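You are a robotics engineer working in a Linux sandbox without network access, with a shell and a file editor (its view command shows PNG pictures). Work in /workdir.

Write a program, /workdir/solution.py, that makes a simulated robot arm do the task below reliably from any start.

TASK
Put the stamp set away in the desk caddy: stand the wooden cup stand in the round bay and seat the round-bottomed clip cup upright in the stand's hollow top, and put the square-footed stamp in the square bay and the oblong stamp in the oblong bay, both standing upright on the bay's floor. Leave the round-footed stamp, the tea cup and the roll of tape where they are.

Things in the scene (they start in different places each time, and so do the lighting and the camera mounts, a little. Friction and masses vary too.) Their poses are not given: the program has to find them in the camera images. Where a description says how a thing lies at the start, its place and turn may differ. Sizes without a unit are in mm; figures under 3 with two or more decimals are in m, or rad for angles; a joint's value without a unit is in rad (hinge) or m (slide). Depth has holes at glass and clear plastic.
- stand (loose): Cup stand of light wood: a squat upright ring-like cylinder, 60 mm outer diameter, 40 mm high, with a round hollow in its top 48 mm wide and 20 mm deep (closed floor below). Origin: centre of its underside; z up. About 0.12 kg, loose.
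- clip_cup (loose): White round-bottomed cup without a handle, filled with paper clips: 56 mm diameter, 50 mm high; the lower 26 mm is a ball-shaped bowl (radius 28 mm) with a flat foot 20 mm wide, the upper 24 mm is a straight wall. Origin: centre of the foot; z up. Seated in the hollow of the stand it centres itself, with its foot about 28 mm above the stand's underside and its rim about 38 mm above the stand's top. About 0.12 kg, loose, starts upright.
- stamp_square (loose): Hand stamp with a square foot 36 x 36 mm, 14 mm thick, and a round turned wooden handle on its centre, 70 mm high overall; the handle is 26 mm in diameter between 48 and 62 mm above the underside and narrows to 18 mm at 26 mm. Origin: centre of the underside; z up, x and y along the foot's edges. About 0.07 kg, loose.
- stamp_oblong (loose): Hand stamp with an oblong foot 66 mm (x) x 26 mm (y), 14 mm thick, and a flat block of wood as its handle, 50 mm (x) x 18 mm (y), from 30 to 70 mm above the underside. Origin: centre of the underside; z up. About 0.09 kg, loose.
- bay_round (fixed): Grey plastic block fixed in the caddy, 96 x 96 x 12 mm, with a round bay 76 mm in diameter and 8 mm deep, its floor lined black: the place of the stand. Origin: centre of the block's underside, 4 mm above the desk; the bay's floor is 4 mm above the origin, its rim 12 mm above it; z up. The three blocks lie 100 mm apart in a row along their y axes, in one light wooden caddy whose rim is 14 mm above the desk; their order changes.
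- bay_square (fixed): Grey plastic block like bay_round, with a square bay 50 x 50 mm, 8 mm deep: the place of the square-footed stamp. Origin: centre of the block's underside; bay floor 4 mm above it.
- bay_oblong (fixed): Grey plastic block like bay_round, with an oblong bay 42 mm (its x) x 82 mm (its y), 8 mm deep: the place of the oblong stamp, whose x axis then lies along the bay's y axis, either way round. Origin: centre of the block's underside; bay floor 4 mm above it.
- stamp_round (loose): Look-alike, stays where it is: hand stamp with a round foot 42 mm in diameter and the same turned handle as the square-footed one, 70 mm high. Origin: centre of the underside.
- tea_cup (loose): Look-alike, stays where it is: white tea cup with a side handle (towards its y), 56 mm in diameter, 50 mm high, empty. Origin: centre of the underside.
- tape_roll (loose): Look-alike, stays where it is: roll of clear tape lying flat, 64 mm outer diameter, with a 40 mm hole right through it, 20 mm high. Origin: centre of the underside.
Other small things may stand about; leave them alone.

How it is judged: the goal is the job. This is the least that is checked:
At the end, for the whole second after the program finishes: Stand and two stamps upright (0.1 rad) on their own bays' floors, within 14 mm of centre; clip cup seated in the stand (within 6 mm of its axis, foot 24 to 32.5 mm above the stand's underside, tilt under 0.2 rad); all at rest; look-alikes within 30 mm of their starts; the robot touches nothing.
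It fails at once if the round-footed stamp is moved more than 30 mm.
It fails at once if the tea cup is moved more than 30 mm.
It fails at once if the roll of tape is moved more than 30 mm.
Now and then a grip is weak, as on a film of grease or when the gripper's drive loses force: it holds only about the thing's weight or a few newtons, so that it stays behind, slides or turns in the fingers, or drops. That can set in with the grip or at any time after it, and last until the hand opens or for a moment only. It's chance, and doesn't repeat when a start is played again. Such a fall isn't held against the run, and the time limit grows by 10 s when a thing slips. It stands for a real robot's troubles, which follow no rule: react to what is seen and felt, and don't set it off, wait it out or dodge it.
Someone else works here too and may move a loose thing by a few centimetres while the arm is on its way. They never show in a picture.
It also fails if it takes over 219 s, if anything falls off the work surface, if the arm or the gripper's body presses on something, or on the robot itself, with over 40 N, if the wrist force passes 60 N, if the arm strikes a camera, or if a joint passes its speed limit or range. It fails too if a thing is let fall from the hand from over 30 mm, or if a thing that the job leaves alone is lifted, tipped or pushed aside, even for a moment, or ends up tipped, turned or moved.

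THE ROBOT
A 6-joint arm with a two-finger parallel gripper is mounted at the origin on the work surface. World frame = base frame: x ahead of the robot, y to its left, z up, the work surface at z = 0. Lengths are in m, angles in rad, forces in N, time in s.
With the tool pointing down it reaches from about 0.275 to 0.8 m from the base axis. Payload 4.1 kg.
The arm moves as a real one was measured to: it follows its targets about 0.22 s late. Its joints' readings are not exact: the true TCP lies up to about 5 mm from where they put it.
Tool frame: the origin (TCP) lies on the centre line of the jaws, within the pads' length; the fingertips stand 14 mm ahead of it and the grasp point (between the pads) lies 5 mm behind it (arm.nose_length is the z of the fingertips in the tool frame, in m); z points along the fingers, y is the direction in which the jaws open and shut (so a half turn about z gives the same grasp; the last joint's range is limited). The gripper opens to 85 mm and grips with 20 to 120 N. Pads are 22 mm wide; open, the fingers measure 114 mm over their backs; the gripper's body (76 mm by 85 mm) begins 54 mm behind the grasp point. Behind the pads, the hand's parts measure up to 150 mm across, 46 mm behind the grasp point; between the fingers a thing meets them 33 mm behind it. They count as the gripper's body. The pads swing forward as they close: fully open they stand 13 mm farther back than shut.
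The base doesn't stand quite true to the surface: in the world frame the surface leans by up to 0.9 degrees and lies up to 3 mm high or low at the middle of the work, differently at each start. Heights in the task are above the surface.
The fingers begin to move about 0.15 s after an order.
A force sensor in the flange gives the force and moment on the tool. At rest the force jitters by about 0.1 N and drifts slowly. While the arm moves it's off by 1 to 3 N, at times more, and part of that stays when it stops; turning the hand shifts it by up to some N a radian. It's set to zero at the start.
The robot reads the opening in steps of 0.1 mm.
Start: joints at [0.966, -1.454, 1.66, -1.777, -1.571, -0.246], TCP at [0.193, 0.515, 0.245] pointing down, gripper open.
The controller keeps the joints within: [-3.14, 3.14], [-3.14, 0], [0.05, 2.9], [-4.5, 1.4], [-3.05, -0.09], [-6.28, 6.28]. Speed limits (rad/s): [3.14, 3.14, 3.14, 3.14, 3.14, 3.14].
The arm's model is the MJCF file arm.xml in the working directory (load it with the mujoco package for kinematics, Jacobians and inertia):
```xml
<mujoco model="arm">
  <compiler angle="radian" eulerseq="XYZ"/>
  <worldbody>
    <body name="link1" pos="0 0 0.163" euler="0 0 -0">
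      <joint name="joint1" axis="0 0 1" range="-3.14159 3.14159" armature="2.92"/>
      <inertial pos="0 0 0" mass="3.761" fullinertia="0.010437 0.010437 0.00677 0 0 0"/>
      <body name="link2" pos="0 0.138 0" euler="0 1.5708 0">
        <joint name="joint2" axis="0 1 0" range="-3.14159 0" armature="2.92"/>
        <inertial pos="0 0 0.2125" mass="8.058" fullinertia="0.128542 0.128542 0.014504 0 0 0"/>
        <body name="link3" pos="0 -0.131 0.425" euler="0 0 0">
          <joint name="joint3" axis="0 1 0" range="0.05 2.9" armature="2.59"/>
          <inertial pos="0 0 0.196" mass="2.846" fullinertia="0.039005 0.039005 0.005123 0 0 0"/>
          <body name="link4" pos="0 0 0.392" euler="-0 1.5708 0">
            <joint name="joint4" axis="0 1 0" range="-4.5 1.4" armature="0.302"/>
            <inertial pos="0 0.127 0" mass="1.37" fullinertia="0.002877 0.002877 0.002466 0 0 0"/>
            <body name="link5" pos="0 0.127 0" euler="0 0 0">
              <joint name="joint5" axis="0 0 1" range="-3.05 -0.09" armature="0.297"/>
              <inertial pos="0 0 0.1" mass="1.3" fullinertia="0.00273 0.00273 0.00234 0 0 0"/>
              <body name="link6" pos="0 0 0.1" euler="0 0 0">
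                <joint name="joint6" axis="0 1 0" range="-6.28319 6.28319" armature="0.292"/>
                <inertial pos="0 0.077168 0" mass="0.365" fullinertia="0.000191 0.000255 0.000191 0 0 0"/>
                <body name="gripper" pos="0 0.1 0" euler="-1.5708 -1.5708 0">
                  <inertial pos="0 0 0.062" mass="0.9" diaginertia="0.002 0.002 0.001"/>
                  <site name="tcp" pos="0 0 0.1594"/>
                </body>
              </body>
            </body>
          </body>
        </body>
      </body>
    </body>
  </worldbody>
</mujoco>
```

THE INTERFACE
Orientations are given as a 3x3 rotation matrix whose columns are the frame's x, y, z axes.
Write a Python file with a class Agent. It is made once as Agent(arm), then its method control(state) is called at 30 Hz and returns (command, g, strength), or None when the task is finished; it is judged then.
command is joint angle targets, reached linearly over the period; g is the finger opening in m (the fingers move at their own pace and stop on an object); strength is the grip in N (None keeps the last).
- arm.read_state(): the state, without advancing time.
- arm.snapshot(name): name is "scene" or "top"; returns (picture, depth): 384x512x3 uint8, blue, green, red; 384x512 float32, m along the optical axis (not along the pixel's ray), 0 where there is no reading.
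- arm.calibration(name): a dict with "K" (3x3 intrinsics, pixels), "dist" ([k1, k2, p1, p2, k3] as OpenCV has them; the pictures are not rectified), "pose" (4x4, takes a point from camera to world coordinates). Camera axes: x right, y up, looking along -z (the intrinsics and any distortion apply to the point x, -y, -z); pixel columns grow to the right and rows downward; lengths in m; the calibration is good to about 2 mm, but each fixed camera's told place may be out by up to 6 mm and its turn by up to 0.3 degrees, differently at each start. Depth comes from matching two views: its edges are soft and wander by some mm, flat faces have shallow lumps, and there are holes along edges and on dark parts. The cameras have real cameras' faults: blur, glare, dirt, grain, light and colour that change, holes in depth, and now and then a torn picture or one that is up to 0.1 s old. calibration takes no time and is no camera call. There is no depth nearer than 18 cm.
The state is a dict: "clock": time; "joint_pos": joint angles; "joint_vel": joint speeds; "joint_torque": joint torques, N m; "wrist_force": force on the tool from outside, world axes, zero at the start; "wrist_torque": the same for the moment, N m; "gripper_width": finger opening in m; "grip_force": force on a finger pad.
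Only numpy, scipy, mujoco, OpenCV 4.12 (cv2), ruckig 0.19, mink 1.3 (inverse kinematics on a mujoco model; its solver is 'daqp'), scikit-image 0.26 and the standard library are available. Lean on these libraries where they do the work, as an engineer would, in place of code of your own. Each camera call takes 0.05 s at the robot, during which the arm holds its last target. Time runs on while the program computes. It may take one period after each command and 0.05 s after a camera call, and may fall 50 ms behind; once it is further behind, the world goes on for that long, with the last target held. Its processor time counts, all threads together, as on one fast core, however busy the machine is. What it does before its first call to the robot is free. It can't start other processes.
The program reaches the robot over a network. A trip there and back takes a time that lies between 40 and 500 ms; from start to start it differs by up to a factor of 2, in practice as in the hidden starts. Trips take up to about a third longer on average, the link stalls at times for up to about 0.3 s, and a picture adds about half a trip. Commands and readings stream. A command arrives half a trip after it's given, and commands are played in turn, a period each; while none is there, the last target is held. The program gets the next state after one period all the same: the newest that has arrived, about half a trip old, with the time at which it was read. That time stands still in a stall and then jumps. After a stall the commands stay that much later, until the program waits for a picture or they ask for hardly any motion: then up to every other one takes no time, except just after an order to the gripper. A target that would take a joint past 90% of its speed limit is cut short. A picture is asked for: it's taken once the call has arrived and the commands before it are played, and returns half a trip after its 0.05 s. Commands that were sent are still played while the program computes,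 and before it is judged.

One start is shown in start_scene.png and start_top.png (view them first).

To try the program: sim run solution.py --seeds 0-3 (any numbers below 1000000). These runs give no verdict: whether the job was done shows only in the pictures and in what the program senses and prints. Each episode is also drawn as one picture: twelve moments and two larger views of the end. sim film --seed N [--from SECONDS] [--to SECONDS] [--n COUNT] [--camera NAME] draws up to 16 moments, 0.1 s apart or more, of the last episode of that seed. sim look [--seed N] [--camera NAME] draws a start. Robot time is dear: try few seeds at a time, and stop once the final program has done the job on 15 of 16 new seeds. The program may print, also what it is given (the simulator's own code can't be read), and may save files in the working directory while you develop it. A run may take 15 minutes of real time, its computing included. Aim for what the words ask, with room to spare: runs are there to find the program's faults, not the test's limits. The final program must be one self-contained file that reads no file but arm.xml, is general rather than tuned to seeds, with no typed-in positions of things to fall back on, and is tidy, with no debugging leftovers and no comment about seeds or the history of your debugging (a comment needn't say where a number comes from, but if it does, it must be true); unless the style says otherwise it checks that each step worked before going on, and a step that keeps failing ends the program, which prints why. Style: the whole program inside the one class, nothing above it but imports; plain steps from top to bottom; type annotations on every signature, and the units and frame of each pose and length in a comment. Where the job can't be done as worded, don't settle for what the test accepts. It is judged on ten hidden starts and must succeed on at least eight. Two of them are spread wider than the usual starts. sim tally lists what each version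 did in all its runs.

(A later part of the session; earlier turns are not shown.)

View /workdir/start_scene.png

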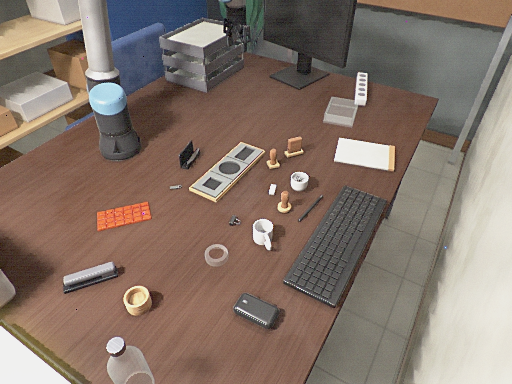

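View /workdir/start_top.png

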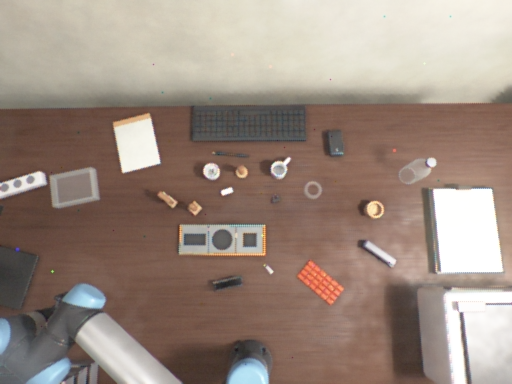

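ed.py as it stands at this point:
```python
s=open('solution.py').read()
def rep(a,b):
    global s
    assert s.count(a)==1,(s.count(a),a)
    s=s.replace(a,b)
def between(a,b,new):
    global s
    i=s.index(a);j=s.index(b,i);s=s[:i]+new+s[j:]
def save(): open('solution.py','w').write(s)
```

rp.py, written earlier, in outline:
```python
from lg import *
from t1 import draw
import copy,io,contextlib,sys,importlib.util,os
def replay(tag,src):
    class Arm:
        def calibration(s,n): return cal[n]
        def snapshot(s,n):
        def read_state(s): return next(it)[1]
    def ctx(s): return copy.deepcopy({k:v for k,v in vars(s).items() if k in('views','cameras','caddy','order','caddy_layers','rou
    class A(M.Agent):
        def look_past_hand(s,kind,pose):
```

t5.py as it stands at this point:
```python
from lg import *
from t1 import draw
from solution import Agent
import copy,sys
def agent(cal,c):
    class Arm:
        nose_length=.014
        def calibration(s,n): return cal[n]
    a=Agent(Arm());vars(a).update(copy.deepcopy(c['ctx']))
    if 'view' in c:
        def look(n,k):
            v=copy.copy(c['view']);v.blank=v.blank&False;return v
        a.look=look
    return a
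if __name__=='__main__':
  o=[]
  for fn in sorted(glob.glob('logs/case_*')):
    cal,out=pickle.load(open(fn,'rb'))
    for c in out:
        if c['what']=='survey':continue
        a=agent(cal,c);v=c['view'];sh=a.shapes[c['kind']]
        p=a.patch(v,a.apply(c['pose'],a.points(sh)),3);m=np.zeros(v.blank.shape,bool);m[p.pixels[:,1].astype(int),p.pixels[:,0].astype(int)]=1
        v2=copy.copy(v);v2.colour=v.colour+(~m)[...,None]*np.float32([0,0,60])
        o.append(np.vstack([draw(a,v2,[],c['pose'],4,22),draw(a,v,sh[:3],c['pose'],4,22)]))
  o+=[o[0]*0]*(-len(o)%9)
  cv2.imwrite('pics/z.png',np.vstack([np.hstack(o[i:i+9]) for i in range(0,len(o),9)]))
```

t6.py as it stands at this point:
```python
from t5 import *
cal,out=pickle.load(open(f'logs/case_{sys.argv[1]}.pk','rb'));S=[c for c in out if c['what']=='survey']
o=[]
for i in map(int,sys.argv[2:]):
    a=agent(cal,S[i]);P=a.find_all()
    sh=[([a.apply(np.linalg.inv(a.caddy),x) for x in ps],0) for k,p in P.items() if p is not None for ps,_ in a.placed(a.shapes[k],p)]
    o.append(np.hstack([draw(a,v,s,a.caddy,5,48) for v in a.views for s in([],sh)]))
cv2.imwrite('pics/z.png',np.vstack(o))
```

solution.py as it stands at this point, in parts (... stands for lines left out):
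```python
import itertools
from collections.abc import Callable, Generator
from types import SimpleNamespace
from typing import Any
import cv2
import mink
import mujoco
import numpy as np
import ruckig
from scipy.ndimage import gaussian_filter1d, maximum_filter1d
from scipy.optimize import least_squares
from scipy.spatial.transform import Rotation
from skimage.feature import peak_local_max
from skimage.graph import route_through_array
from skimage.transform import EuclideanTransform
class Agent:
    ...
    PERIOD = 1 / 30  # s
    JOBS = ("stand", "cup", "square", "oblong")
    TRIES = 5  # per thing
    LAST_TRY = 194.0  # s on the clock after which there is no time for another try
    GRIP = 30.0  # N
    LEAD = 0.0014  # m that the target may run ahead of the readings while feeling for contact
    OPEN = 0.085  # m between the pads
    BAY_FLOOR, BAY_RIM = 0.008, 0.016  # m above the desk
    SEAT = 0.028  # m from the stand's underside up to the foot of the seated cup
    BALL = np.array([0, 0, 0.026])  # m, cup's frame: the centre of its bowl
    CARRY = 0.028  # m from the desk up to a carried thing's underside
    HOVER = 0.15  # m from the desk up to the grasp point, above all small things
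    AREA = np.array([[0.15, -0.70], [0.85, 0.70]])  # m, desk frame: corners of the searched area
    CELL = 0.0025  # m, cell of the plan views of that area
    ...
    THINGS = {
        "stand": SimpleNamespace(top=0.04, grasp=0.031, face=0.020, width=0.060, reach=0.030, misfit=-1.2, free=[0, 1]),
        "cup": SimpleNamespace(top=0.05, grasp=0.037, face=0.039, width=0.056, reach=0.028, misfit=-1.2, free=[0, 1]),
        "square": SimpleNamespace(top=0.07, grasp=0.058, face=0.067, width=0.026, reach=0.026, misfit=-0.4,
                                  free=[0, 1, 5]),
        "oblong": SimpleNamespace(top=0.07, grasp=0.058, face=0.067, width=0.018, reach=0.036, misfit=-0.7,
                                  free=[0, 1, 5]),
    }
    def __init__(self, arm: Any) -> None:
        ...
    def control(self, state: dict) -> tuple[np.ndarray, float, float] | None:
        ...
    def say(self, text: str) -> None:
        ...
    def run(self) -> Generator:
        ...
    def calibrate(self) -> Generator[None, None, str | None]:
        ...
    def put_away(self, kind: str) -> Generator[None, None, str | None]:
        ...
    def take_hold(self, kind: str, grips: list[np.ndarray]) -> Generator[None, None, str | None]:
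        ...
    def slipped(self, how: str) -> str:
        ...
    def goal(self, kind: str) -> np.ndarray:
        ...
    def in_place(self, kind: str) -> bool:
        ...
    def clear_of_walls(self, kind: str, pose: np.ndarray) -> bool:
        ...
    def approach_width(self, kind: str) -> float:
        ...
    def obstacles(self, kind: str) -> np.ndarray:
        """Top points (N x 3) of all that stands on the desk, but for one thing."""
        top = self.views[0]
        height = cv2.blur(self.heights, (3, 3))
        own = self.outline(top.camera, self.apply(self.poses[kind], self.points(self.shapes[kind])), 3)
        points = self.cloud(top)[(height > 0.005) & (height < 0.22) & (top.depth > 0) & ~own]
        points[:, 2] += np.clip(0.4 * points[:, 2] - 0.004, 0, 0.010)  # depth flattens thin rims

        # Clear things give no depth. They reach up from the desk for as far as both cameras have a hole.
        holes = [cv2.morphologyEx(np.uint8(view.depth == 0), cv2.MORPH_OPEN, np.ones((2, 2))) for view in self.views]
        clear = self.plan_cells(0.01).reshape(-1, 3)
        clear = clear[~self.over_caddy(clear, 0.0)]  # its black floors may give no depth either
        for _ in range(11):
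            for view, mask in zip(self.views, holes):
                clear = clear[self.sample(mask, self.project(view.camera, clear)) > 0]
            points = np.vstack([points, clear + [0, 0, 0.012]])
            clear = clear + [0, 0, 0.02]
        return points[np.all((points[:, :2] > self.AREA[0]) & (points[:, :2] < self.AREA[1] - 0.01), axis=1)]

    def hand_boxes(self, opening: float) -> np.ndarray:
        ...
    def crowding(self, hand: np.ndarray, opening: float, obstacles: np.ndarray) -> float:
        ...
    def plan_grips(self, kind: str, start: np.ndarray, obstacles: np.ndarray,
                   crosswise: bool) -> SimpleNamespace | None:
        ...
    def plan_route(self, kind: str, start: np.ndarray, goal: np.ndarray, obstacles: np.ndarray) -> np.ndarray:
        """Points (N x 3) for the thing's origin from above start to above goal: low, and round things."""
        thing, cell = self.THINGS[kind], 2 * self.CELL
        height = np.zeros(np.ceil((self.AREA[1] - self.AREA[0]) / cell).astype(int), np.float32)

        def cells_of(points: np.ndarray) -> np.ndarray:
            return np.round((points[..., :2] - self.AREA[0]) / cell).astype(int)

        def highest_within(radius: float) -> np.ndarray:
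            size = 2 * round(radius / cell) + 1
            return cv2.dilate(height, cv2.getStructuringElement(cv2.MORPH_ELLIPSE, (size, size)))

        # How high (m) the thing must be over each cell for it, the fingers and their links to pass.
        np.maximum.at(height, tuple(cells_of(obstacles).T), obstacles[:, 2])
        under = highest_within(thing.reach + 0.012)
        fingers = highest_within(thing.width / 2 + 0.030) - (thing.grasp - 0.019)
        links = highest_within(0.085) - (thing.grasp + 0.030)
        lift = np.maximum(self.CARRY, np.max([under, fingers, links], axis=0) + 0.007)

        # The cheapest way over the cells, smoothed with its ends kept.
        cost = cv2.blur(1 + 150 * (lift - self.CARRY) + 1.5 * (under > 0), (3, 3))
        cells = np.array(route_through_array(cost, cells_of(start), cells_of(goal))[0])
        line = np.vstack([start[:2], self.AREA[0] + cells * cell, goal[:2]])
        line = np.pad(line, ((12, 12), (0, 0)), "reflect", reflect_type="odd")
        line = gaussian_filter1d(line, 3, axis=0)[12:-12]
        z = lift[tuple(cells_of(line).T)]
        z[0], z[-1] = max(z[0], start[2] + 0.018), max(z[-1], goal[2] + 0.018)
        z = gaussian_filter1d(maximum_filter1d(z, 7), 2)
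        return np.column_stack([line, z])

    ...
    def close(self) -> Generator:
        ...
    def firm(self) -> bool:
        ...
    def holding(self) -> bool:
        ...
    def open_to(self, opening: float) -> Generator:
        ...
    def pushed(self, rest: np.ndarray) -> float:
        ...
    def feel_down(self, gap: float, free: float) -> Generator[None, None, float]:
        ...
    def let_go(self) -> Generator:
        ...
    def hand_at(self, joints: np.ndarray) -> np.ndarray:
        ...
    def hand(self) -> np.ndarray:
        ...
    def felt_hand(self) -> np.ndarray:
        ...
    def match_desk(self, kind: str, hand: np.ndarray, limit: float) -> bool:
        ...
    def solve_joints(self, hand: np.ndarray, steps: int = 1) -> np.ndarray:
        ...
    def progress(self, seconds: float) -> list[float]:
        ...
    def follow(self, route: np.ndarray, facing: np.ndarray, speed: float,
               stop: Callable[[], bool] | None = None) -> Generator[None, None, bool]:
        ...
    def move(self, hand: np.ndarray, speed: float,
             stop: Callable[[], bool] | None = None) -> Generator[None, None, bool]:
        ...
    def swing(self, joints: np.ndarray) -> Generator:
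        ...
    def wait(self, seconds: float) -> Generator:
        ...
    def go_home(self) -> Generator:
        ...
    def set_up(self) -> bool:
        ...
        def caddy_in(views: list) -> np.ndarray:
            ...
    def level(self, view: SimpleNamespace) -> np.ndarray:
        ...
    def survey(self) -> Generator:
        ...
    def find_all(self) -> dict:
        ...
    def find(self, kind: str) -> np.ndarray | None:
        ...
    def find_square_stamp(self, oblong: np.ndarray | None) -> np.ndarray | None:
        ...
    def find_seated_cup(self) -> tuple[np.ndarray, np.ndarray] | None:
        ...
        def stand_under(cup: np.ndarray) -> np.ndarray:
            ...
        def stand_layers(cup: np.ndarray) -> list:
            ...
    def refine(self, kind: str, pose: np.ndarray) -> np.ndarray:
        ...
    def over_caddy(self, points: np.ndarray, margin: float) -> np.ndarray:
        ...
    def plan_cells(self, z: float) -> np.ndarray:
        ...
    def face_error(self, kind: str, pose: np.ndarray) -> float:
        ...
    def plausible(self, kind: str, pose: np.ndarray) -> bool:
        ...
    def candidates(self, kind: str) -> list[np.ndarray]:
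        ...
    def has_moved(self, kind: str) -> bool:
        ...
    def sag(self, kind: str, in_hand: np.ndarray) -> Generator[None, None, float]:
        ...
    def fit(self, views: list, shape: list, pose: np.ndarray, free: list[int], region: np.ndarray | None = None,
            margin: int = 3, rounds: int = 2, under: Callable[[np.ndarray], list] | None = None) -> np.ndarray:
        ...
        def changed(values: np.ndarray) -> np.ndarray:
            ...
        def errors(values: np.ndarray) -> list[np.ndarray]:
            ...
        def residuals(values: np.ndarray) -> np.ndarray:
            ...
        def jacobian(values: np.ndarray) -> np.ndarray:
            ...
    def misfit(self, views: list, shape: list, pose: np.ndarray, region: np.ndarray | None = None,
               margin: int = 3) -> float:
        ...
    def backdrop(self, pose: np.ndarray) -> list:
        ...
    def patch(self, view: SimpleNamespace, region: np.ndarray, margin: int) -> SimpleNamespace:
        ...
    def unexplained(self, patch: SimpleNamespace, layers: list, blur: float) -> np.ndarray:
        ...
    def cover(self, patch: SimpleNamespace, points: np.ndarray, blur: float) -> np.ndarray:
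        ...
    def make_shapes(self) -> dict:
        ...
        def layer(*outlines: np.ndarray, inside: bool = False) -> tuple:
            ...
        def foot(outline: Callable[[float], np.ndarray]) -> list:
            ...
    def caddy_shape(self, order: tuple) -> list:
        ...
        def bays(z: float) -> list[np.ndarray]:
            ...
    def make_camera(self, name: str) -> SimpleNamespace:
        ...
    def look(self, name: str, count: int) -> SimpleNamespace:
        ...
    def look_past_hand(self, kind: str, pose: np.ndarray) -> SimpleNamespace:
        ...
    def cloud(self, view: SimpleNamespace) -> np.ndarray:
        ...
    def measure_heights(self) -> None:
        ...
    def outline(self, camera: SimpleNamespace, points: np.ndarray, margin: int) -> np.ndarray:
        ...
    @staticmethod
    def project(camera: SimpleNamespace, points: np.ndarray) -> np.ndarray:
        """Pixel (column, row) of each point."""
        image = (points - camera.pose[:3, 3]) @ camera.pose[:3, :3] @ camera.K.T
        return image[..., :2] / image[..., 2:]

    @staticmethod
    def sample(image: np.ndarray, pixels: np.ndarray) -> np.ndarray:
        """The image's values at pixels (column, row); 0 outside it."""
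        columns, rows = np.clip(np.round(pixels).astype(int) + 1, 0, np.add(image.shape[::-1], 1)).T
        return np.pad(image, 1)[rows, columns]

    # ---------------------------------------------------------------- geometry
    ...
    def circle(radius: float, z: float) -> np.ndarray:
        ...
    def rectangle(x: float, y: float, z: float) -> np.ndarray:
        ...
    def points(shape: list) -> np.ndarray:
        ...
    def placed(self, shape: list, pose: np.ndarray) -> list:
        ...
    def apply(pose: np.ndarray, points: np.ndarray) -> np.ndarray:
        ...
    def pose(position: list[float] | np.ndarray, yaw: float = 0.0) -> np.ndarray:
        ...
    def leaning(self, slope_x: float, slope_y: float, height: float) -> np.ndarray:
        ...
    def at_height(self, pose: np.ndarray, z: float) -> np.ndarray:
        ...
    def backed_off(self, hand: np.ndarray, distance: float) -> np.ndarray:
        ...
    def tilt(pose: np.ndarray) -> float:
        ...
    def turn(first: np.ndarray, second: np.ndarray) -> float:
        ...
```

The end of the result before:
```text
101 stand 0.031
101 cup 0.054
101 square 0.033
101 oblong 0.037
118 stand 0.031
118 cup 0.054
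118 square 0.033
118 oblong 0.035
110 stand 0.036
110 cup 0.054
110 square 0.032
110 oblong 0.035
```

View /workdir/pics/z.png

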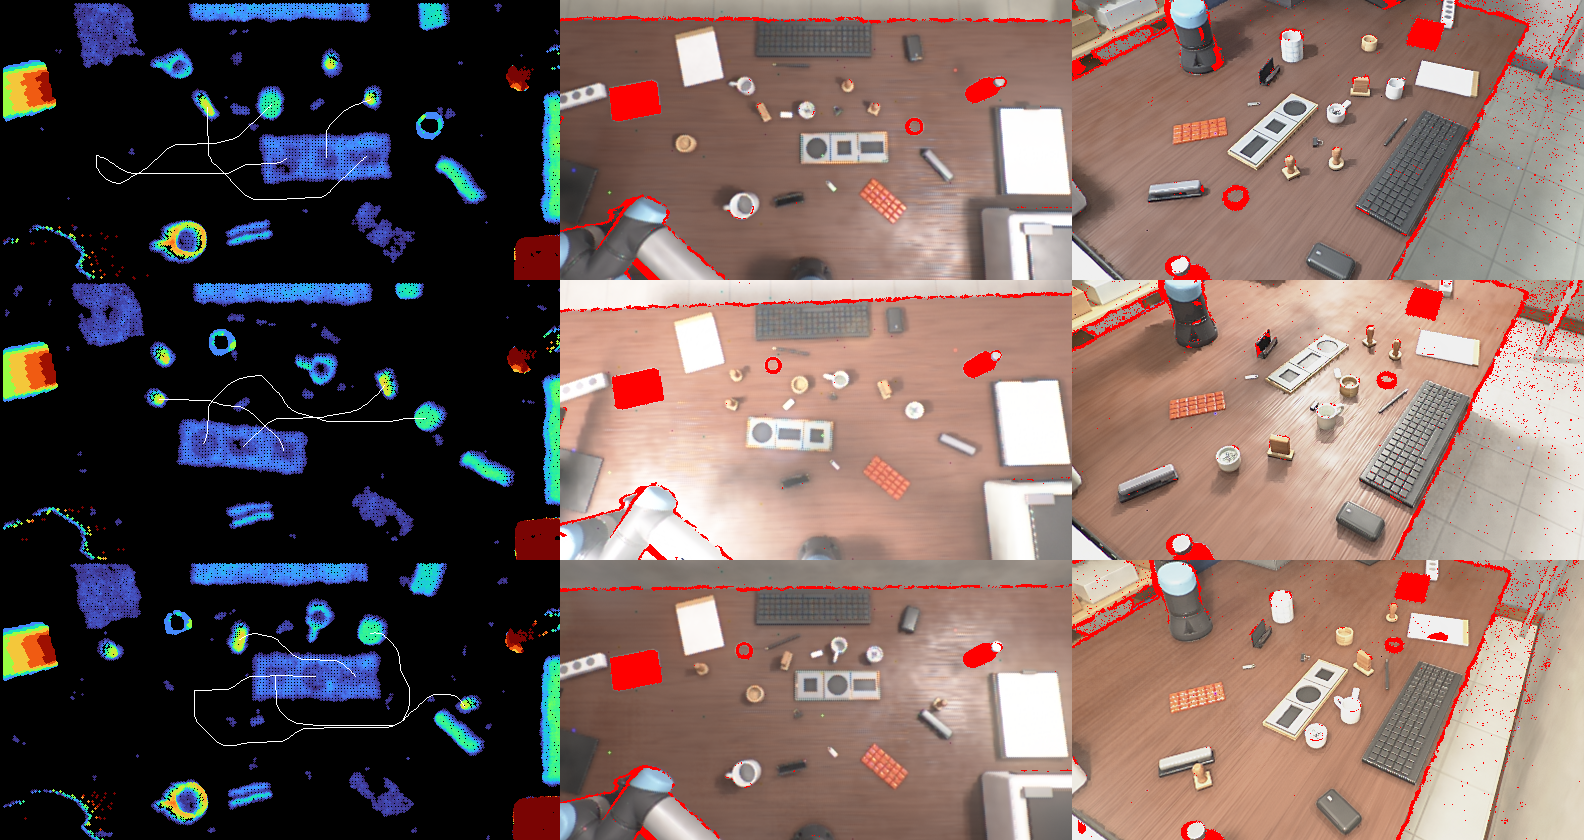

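```bash
cd /workdir; python - <<'E'
from ed import *
rep("clear = clear[self.sample(mask, self.project(view.camera, clear)) > 0]","clear = clear[self.sample(mask, self.project(view.camera, clear), outside=1) > 0]")
rep("def sample(image: np.ndarray, pixels: np.ndarray)","def sample(image: np.ndarray, pixels: np.ndarray, outside: int = 0)")
rep("(column, row); 0 outside it.","(column, row), and outside for those beyond its edge.")
rep("np.pad(image, 1)[rows","np.pad(image, 1, constant_values=outside)[rows")
rep("(height < 0.22)","(height < 0.3)")
rep('''        # The cheapest way over the cells, smoothed with its ends kept.
        cost = cv2.blur(1 + 150 * (lift - self.CARRY) + 1.5 * (under > 0), (3, 3))
''','''        # The cheapest way over the cells within the arm's reach, smoothed with its ends kept.
        radius = np.linalg.norm(self.AREA[0] + np.moveaxis(np.indices(height.shape), 0, -1) * cell, axis=-1)  # m
        awkward = (radius < 0.32) | (radius > 0.77)
        cost = cv2.blur(1 + 150 * (lift - self.CARRY) + 0.8 * (under > 0) + 10 * awkward, (3, 3))
''')
save()
E
cat > inj.txt <<'E'

_B2=Agent
class Agent(_B2):
    until=0;done=set()
    def put_away(self,kind):
        self.cur=kind
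        return (yield from super().put_away(kind))
    def plan_grips(self,kind,start,o,crosswise):
        p=super().plan_grips(kind,start,o,crosswise);f=FAULTS.get(kind)
        if f and f[0]=='off' and getattr(self,'cur',0)==kind and kind not in self.done:
            self.done.add(kind);d=self.pose(self.caddy[:3,:3]@[f[1],f[2],0]);p.place=d@p.place;p.goal=d@p.goal;self.say('INJECT offset')
        return p
    def follow(self,route,facing,speed,stop=None):
        g=super().follow(route,facing,speed,stop);f=FAULTS.get(getattr(self,'cur',0))
        while True:
            try: next(g)
            except StopIteration as e: return e.value
            if speed==0.15 and f and f[0]=='drop' and self.cur not in self.done and np.linalg.norm(self.hand()[:2,3]-route[-1,:2])<f[1]:
                self.done.add(self.cur);self.until=9;self.say('INJECT drop')
            yield
    def control(self,s):
        r=super().control(s)
        if self.until>0: self.until-=1;return r[0],self.held_width+.005,r[2]
        return r
E
mk(){ (cat solution.py wrap.txt; echo "FAULTS=$2"; cat inj.txt) > inj$1.py; sim run inj$1.py --seeds $1 | sed 's/^    //' > out_$1.txt; }
mk 20 "{'stand':('drop',.055),'square':('drop',.15)}"; mk 21 "{'cup':('drop',.17),'oblong':('drop',.13)}"; mk 22 "{'cup':('off',.004,.002),'square':('off',.011,0)}"; mk 23 "{'stand':('off',0,.012),'oblong':('off',.011,0)}"; cat out_2[0-3].txt
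```

```text
seed 20: ran (169.84 s, 14.48 s of it while the program computed)
  peaks (forces smoothed over 0.04 s; joint_speed as a share of its limit): {'wrist_N': 18.24, 'joint_speed': 0.5}; upsets: ['stand was moved 26 mm at 5.9 s']
  printed:
log 22456758
 10.6 s  calibration: something was moved
 26.7 s  calibration: done
 34.7 s  stand: stayed behind
 50.7 s  INJECT drop
 53.5 s  stand: stood 23 mm early
 58.2 s     off: stand [ 4.4 12. ] t0.24
 73.8 s  stand: set down sag24.2/gf0 sag-0.6/gf39 sag7.6/gf32 early23.0 sag-0.0/gf32 sag-0.2/gf32 early3.6
100.4 s  cup: set down sag1.3/gf32 sag-2.6/gf32 early2.5
112.4 s  square: the grip holds only 11 N, gripping again
116.3 s  INJECT drop
117.2 s  square: dropped on the way
139.0 s  square: set down sag1.6/gf29 sag1.1/gf30 sag1.8/gf30 early1.1
162.0 s  oblong: set down sag-2.0/gf34 sag0.0/gf34 early0.4
166.8 s  Done: all four things are seen in their places. | stand [-1.   0.2] t0.00; cup [-0.9 -0.4] t0.04; square [0.  0.8] t0.00; oblong [ 3.2 -0.3] t0.00
seed 20 drawn, picture: /workdir/pics/film_59_20.png
1 run
seed 21: ran (170.61 s, 22.7 s of it while the program computed)
  peaks (forces smoothed over 0.04 s; joint_speed as a share of its limit): {'wrist_N': 19.59, 'joint_speed': 0.5}
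  printed:
log 22734949
 21.4 s  calibration: done
 42.2 s  stand: set down sag-0.2/gf33 sag-5.6/gf33 early-0.3
 63.3 s  INJECT drop
 64.2 s  cup: dropped on the way
 69.2 s  cup: not found standing anywhere
 72.3 s  cup: not found standing anywhere
 75.4 s  cup: not found standing anywhere
 78.5 s  cup: not found standing anywhere
 81.6 s     off: stand [7.4 1.5] t0.17
 98.1 s  stand: stood 11 mm early
120.8 s  square: set down sag-3.0/gf32 sag6.3/gf40 sag5.4/gf40 early10.6 sag3.3/gf29 sag3.9/gf29 early1.3
138.4 s  INJECT drop
139.3 s  oblong: dropped on the way
162.3 s  oblong: set down sag-0.5/gf33 sag-1.3/gf30 sag-2.1/gf30 early-0.4
166.8 s  Giving up, out of tries. Not seen in place: cup. | stand [-3.4  3.2] t0.00; cup [ 221.3 -323.2] t0.00; square [-0.2 -0.3] t0.00; oblong [-1.2 -1.9] t0.00
seed 21 drawn, picture: /workdir/pics/film_60_21.png
1 run
seed 22: ran (146.06 s, 11.78 s of it while the program computed)
  peaks (forces smoothed over 0.04 s; joint_speed as a share of its limit): {'wrist_N': 27.83, 'joint_speed': 0.5}
  printed:
log 22959287
 22.2 s  calibration: done
 40.4 s  stand: set down sag4.2/gf33 sag0.6/gf33 early1.6
 46.0 s  INJECT offset
 67.5 s  cup: stood 7 mm early
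 73.1 s  INJECT offset
 89.4 s  square: stood 9 mm early
 94.7 s     off: square [12.7  3.2] t0.23
112.7 s  square: set down sag-5.6/gf32 sag-1.2/gf32 early6.6 sag5.4/gf29 sag1.0/gf29 early8.6 sag0.9/gf29 sag0.9/gf29 early1.2
137.6 s  oblong: set down sag0.7/gf34 sag0.1/gf34 early0.9
142.7 s  Done: all four things are seen in their places. | stand [2.7 0.9] t0.00; cup [ 1.3 -0.6] t0.05; square [-2.   0.3] t0.00; oblong [-0.3 -0.6] t0.00
seed 22 drawn, picture: /workdir/pics/film_61_22.png
1 run
seed 23: ran (173.59 s, 19.43 s of it while the program computed)
  peaks (forces smoothed over 0.04 s; joint_speed as a share of its limit): {'wrist_N': 19.49, 'joint_speed': 0.5}; upsets: ['stand was moved 27 mm at 7.4 s']
  printed:
log 23202034
 13.2 s  calibration: something was moved
 31.3 s  calibration: done
 31.3 s  INJECT offset
 38.5 s  stand: the grip holds only 4 N, gripping again
 48.0 s  stand: stood 10 mm early
 53.5 s     off: stand [-1.7 12.5] t0.22
 70.4 s  stand: set down sag-0.4/gf33 sag2.2/gf33 early9.6 sag0.1/gf33 sag3.6/gf21 early3.2
 89.8 s  cup: the grip holds only 6 N, gripping again
103.2 s  cup: set down sag-0.7/gf33 sag0.8/gf33 early1.0
129.7 s  square: set down sag1.9/gf29 sag-0.2/gf29 early2.5
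135.5 s  INJECT offset
150.4 s  oblong: stood 11 mm early
155.8 s  oblong: not found standing anywhere
159.4 s  oblong: not found standing anywhere
163.0 s  oblong: not found standing anywhere
166.7 s  oblong: not found standing anywhere
170.5 s  Giving up, out of tries. Not seen in place: oblong. | stand [ 0.8 -2.5] t0.00; cup [-0.7  1.6] t0.07; square [-0.9 -2.9] t0.00; oblong [-269.2  180.1] t0.00
seed 23 drawn, picture: /workdir/pics/film_62_23.png
1 run
```

View /workdir/pics/film_60_21.png

View /workdir/pics/film_62_23.png

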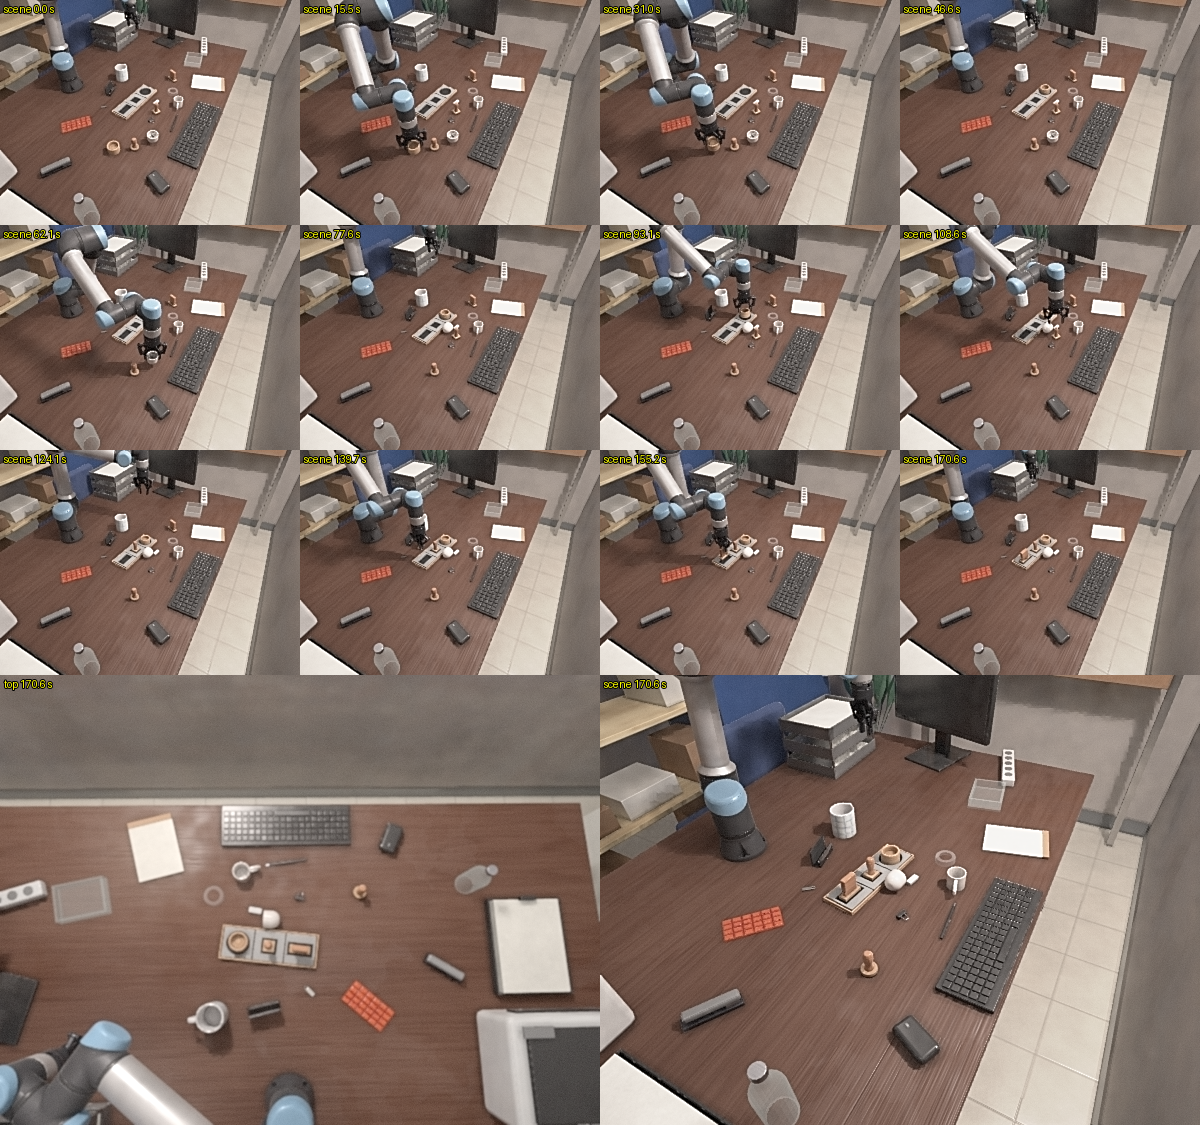

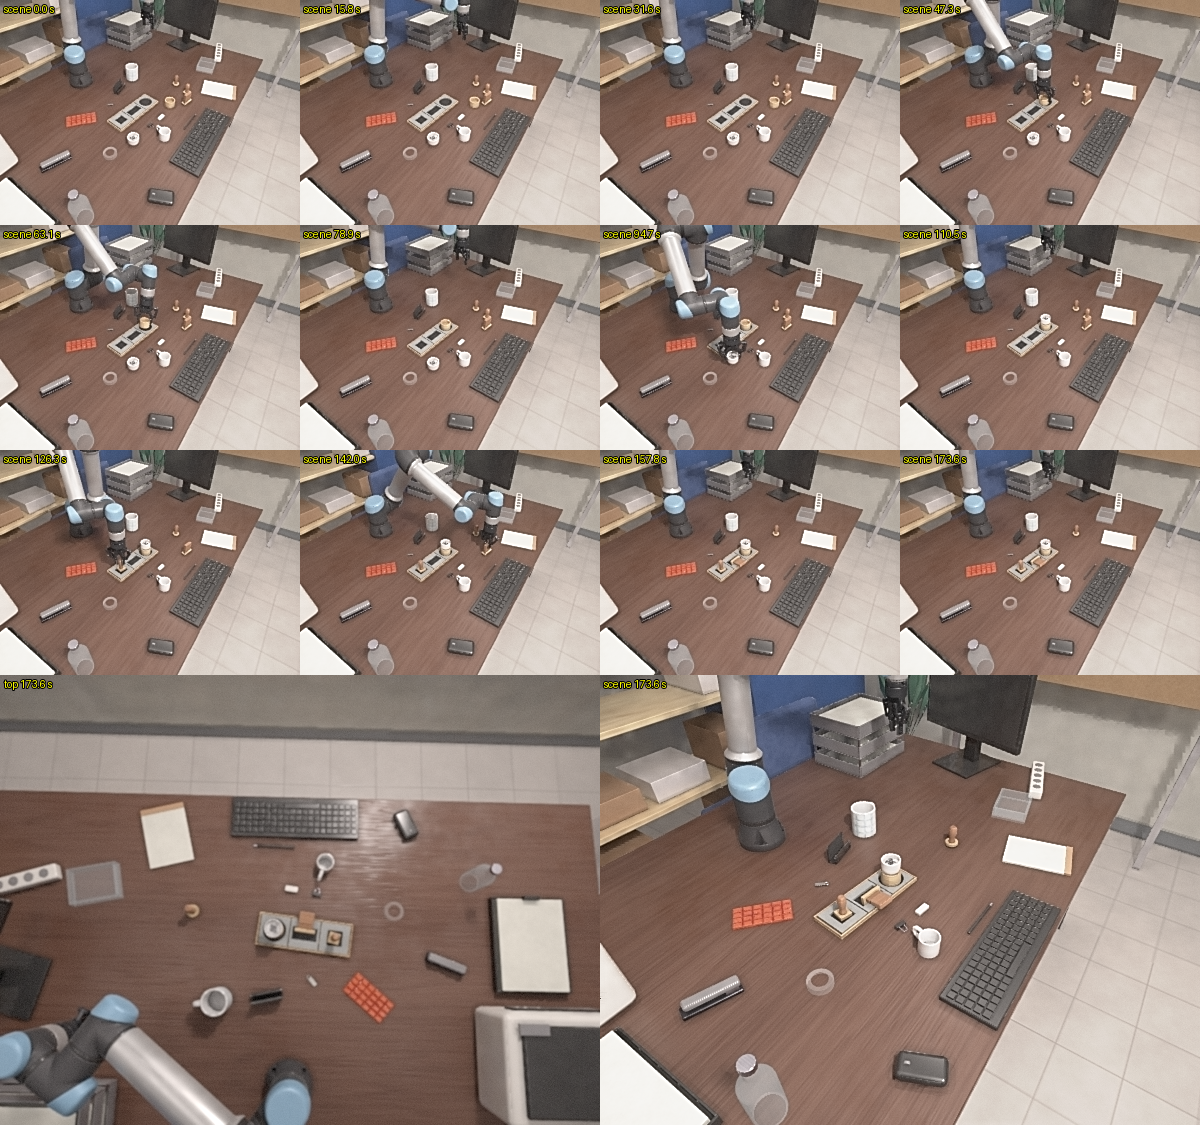

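```bash
cd /workdir; export OMP_NUM_THREADS=1; cat > t11.py <<'E'
from rp import *
import t5
import rp
def ctxall(s): return copy.deepcopy({k:v for k,v in vars(s).items() if k not in('arm','kinematics','ik_task','steps')})
a,out=replay(sys.argv[1],'solution.py')
cal,out=pickle.load(open(f'logs/case_{sys.argv[1]}.pk','rb'));o=[]
for c in [c for c in out if c['what']=='survey'][:9]:
    a=t5.agent(cal,c);a.measure_heights()
    g=a.candidates('stand');up=[a.fit(a.views,a.shapes['stand'],x,[0,1],rounds=3) for x in g][0];le=a.fit(a.views,a.shapes['stand'],up,[0,1,2,3,4])
    G=np.linalg.inv(a.goal('stand'));print(c['ctx']['state']['clock'],((G@g[0])[:3,3]*1e3).round(1),((G@up)[:3,3]*1e3).round(1),((G@le)[:3,3]*1e3).round(1),round(a.tilt(le),2),[round(a.misfit(a.views,a.shapes['stand'],p),2) for p in(up,le)])
    o.append(np.vstack([draw(a,v,s,up,5,20) for v in a.views for s in([],a.shapes['stand'][:3])]))
cv2.imwrite('pics/z.png',np.hstack(o))
E
python t11.py 22734949
```

View /workdir/pics/z.png

```text
2.3083 [-116.1  451.2   -8. ] [-119.2  454.1   -8. ] [-118.4  454.6  -10.6] 0.04 [-2.1, -2.23]
21.3583 [-134.   439.3   -8. ] [-135.5  443.6   -8. ] [-134.8  443.7  -10.8] 0.03 [-2.12, -2.28]
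46.8917 [ 0.4 -2.7  0. ] [ 0.7 -1.1  0. ] [6.9 1.4 2.3] 0.16 [-1.38, -1.23]
69.225 [ 0.4 -2.7  0. ] [ 0.7 -1.1  0. ] [7.2 1.5 2.3] 0.17 [-1.38, -1.23]
72.2833 [ 0.4 -2.7  0. ] [ 0.7 -1.1  0. ] [6.8 1.5 2.1] 0.16 [-1.37, -1.23]
75.3833 [-2.1 -3.   0. ] [ 0.7 -1.1  0. ] [7.2 1.6 2.4] 0.17 [-1.37, -1.23]
78.5417 [-2.1 -3.   0. ] [ 0.7 -1.1  0. ] [7.  1.5 2.2] 0.16 [-1.37, -1.22]
81.6417 [-2.1 -3.   0. ] [ 0.7 -1.1  0. ] [7.4 1.5 2.5] 0.17 [-1.38, -1.24]
103.025 [-5.2  1.6  0. ] [-3.4  3.2  0. ] [-1.4  4.8 -1.3] 0.07 [-1.3, -1.31]
```

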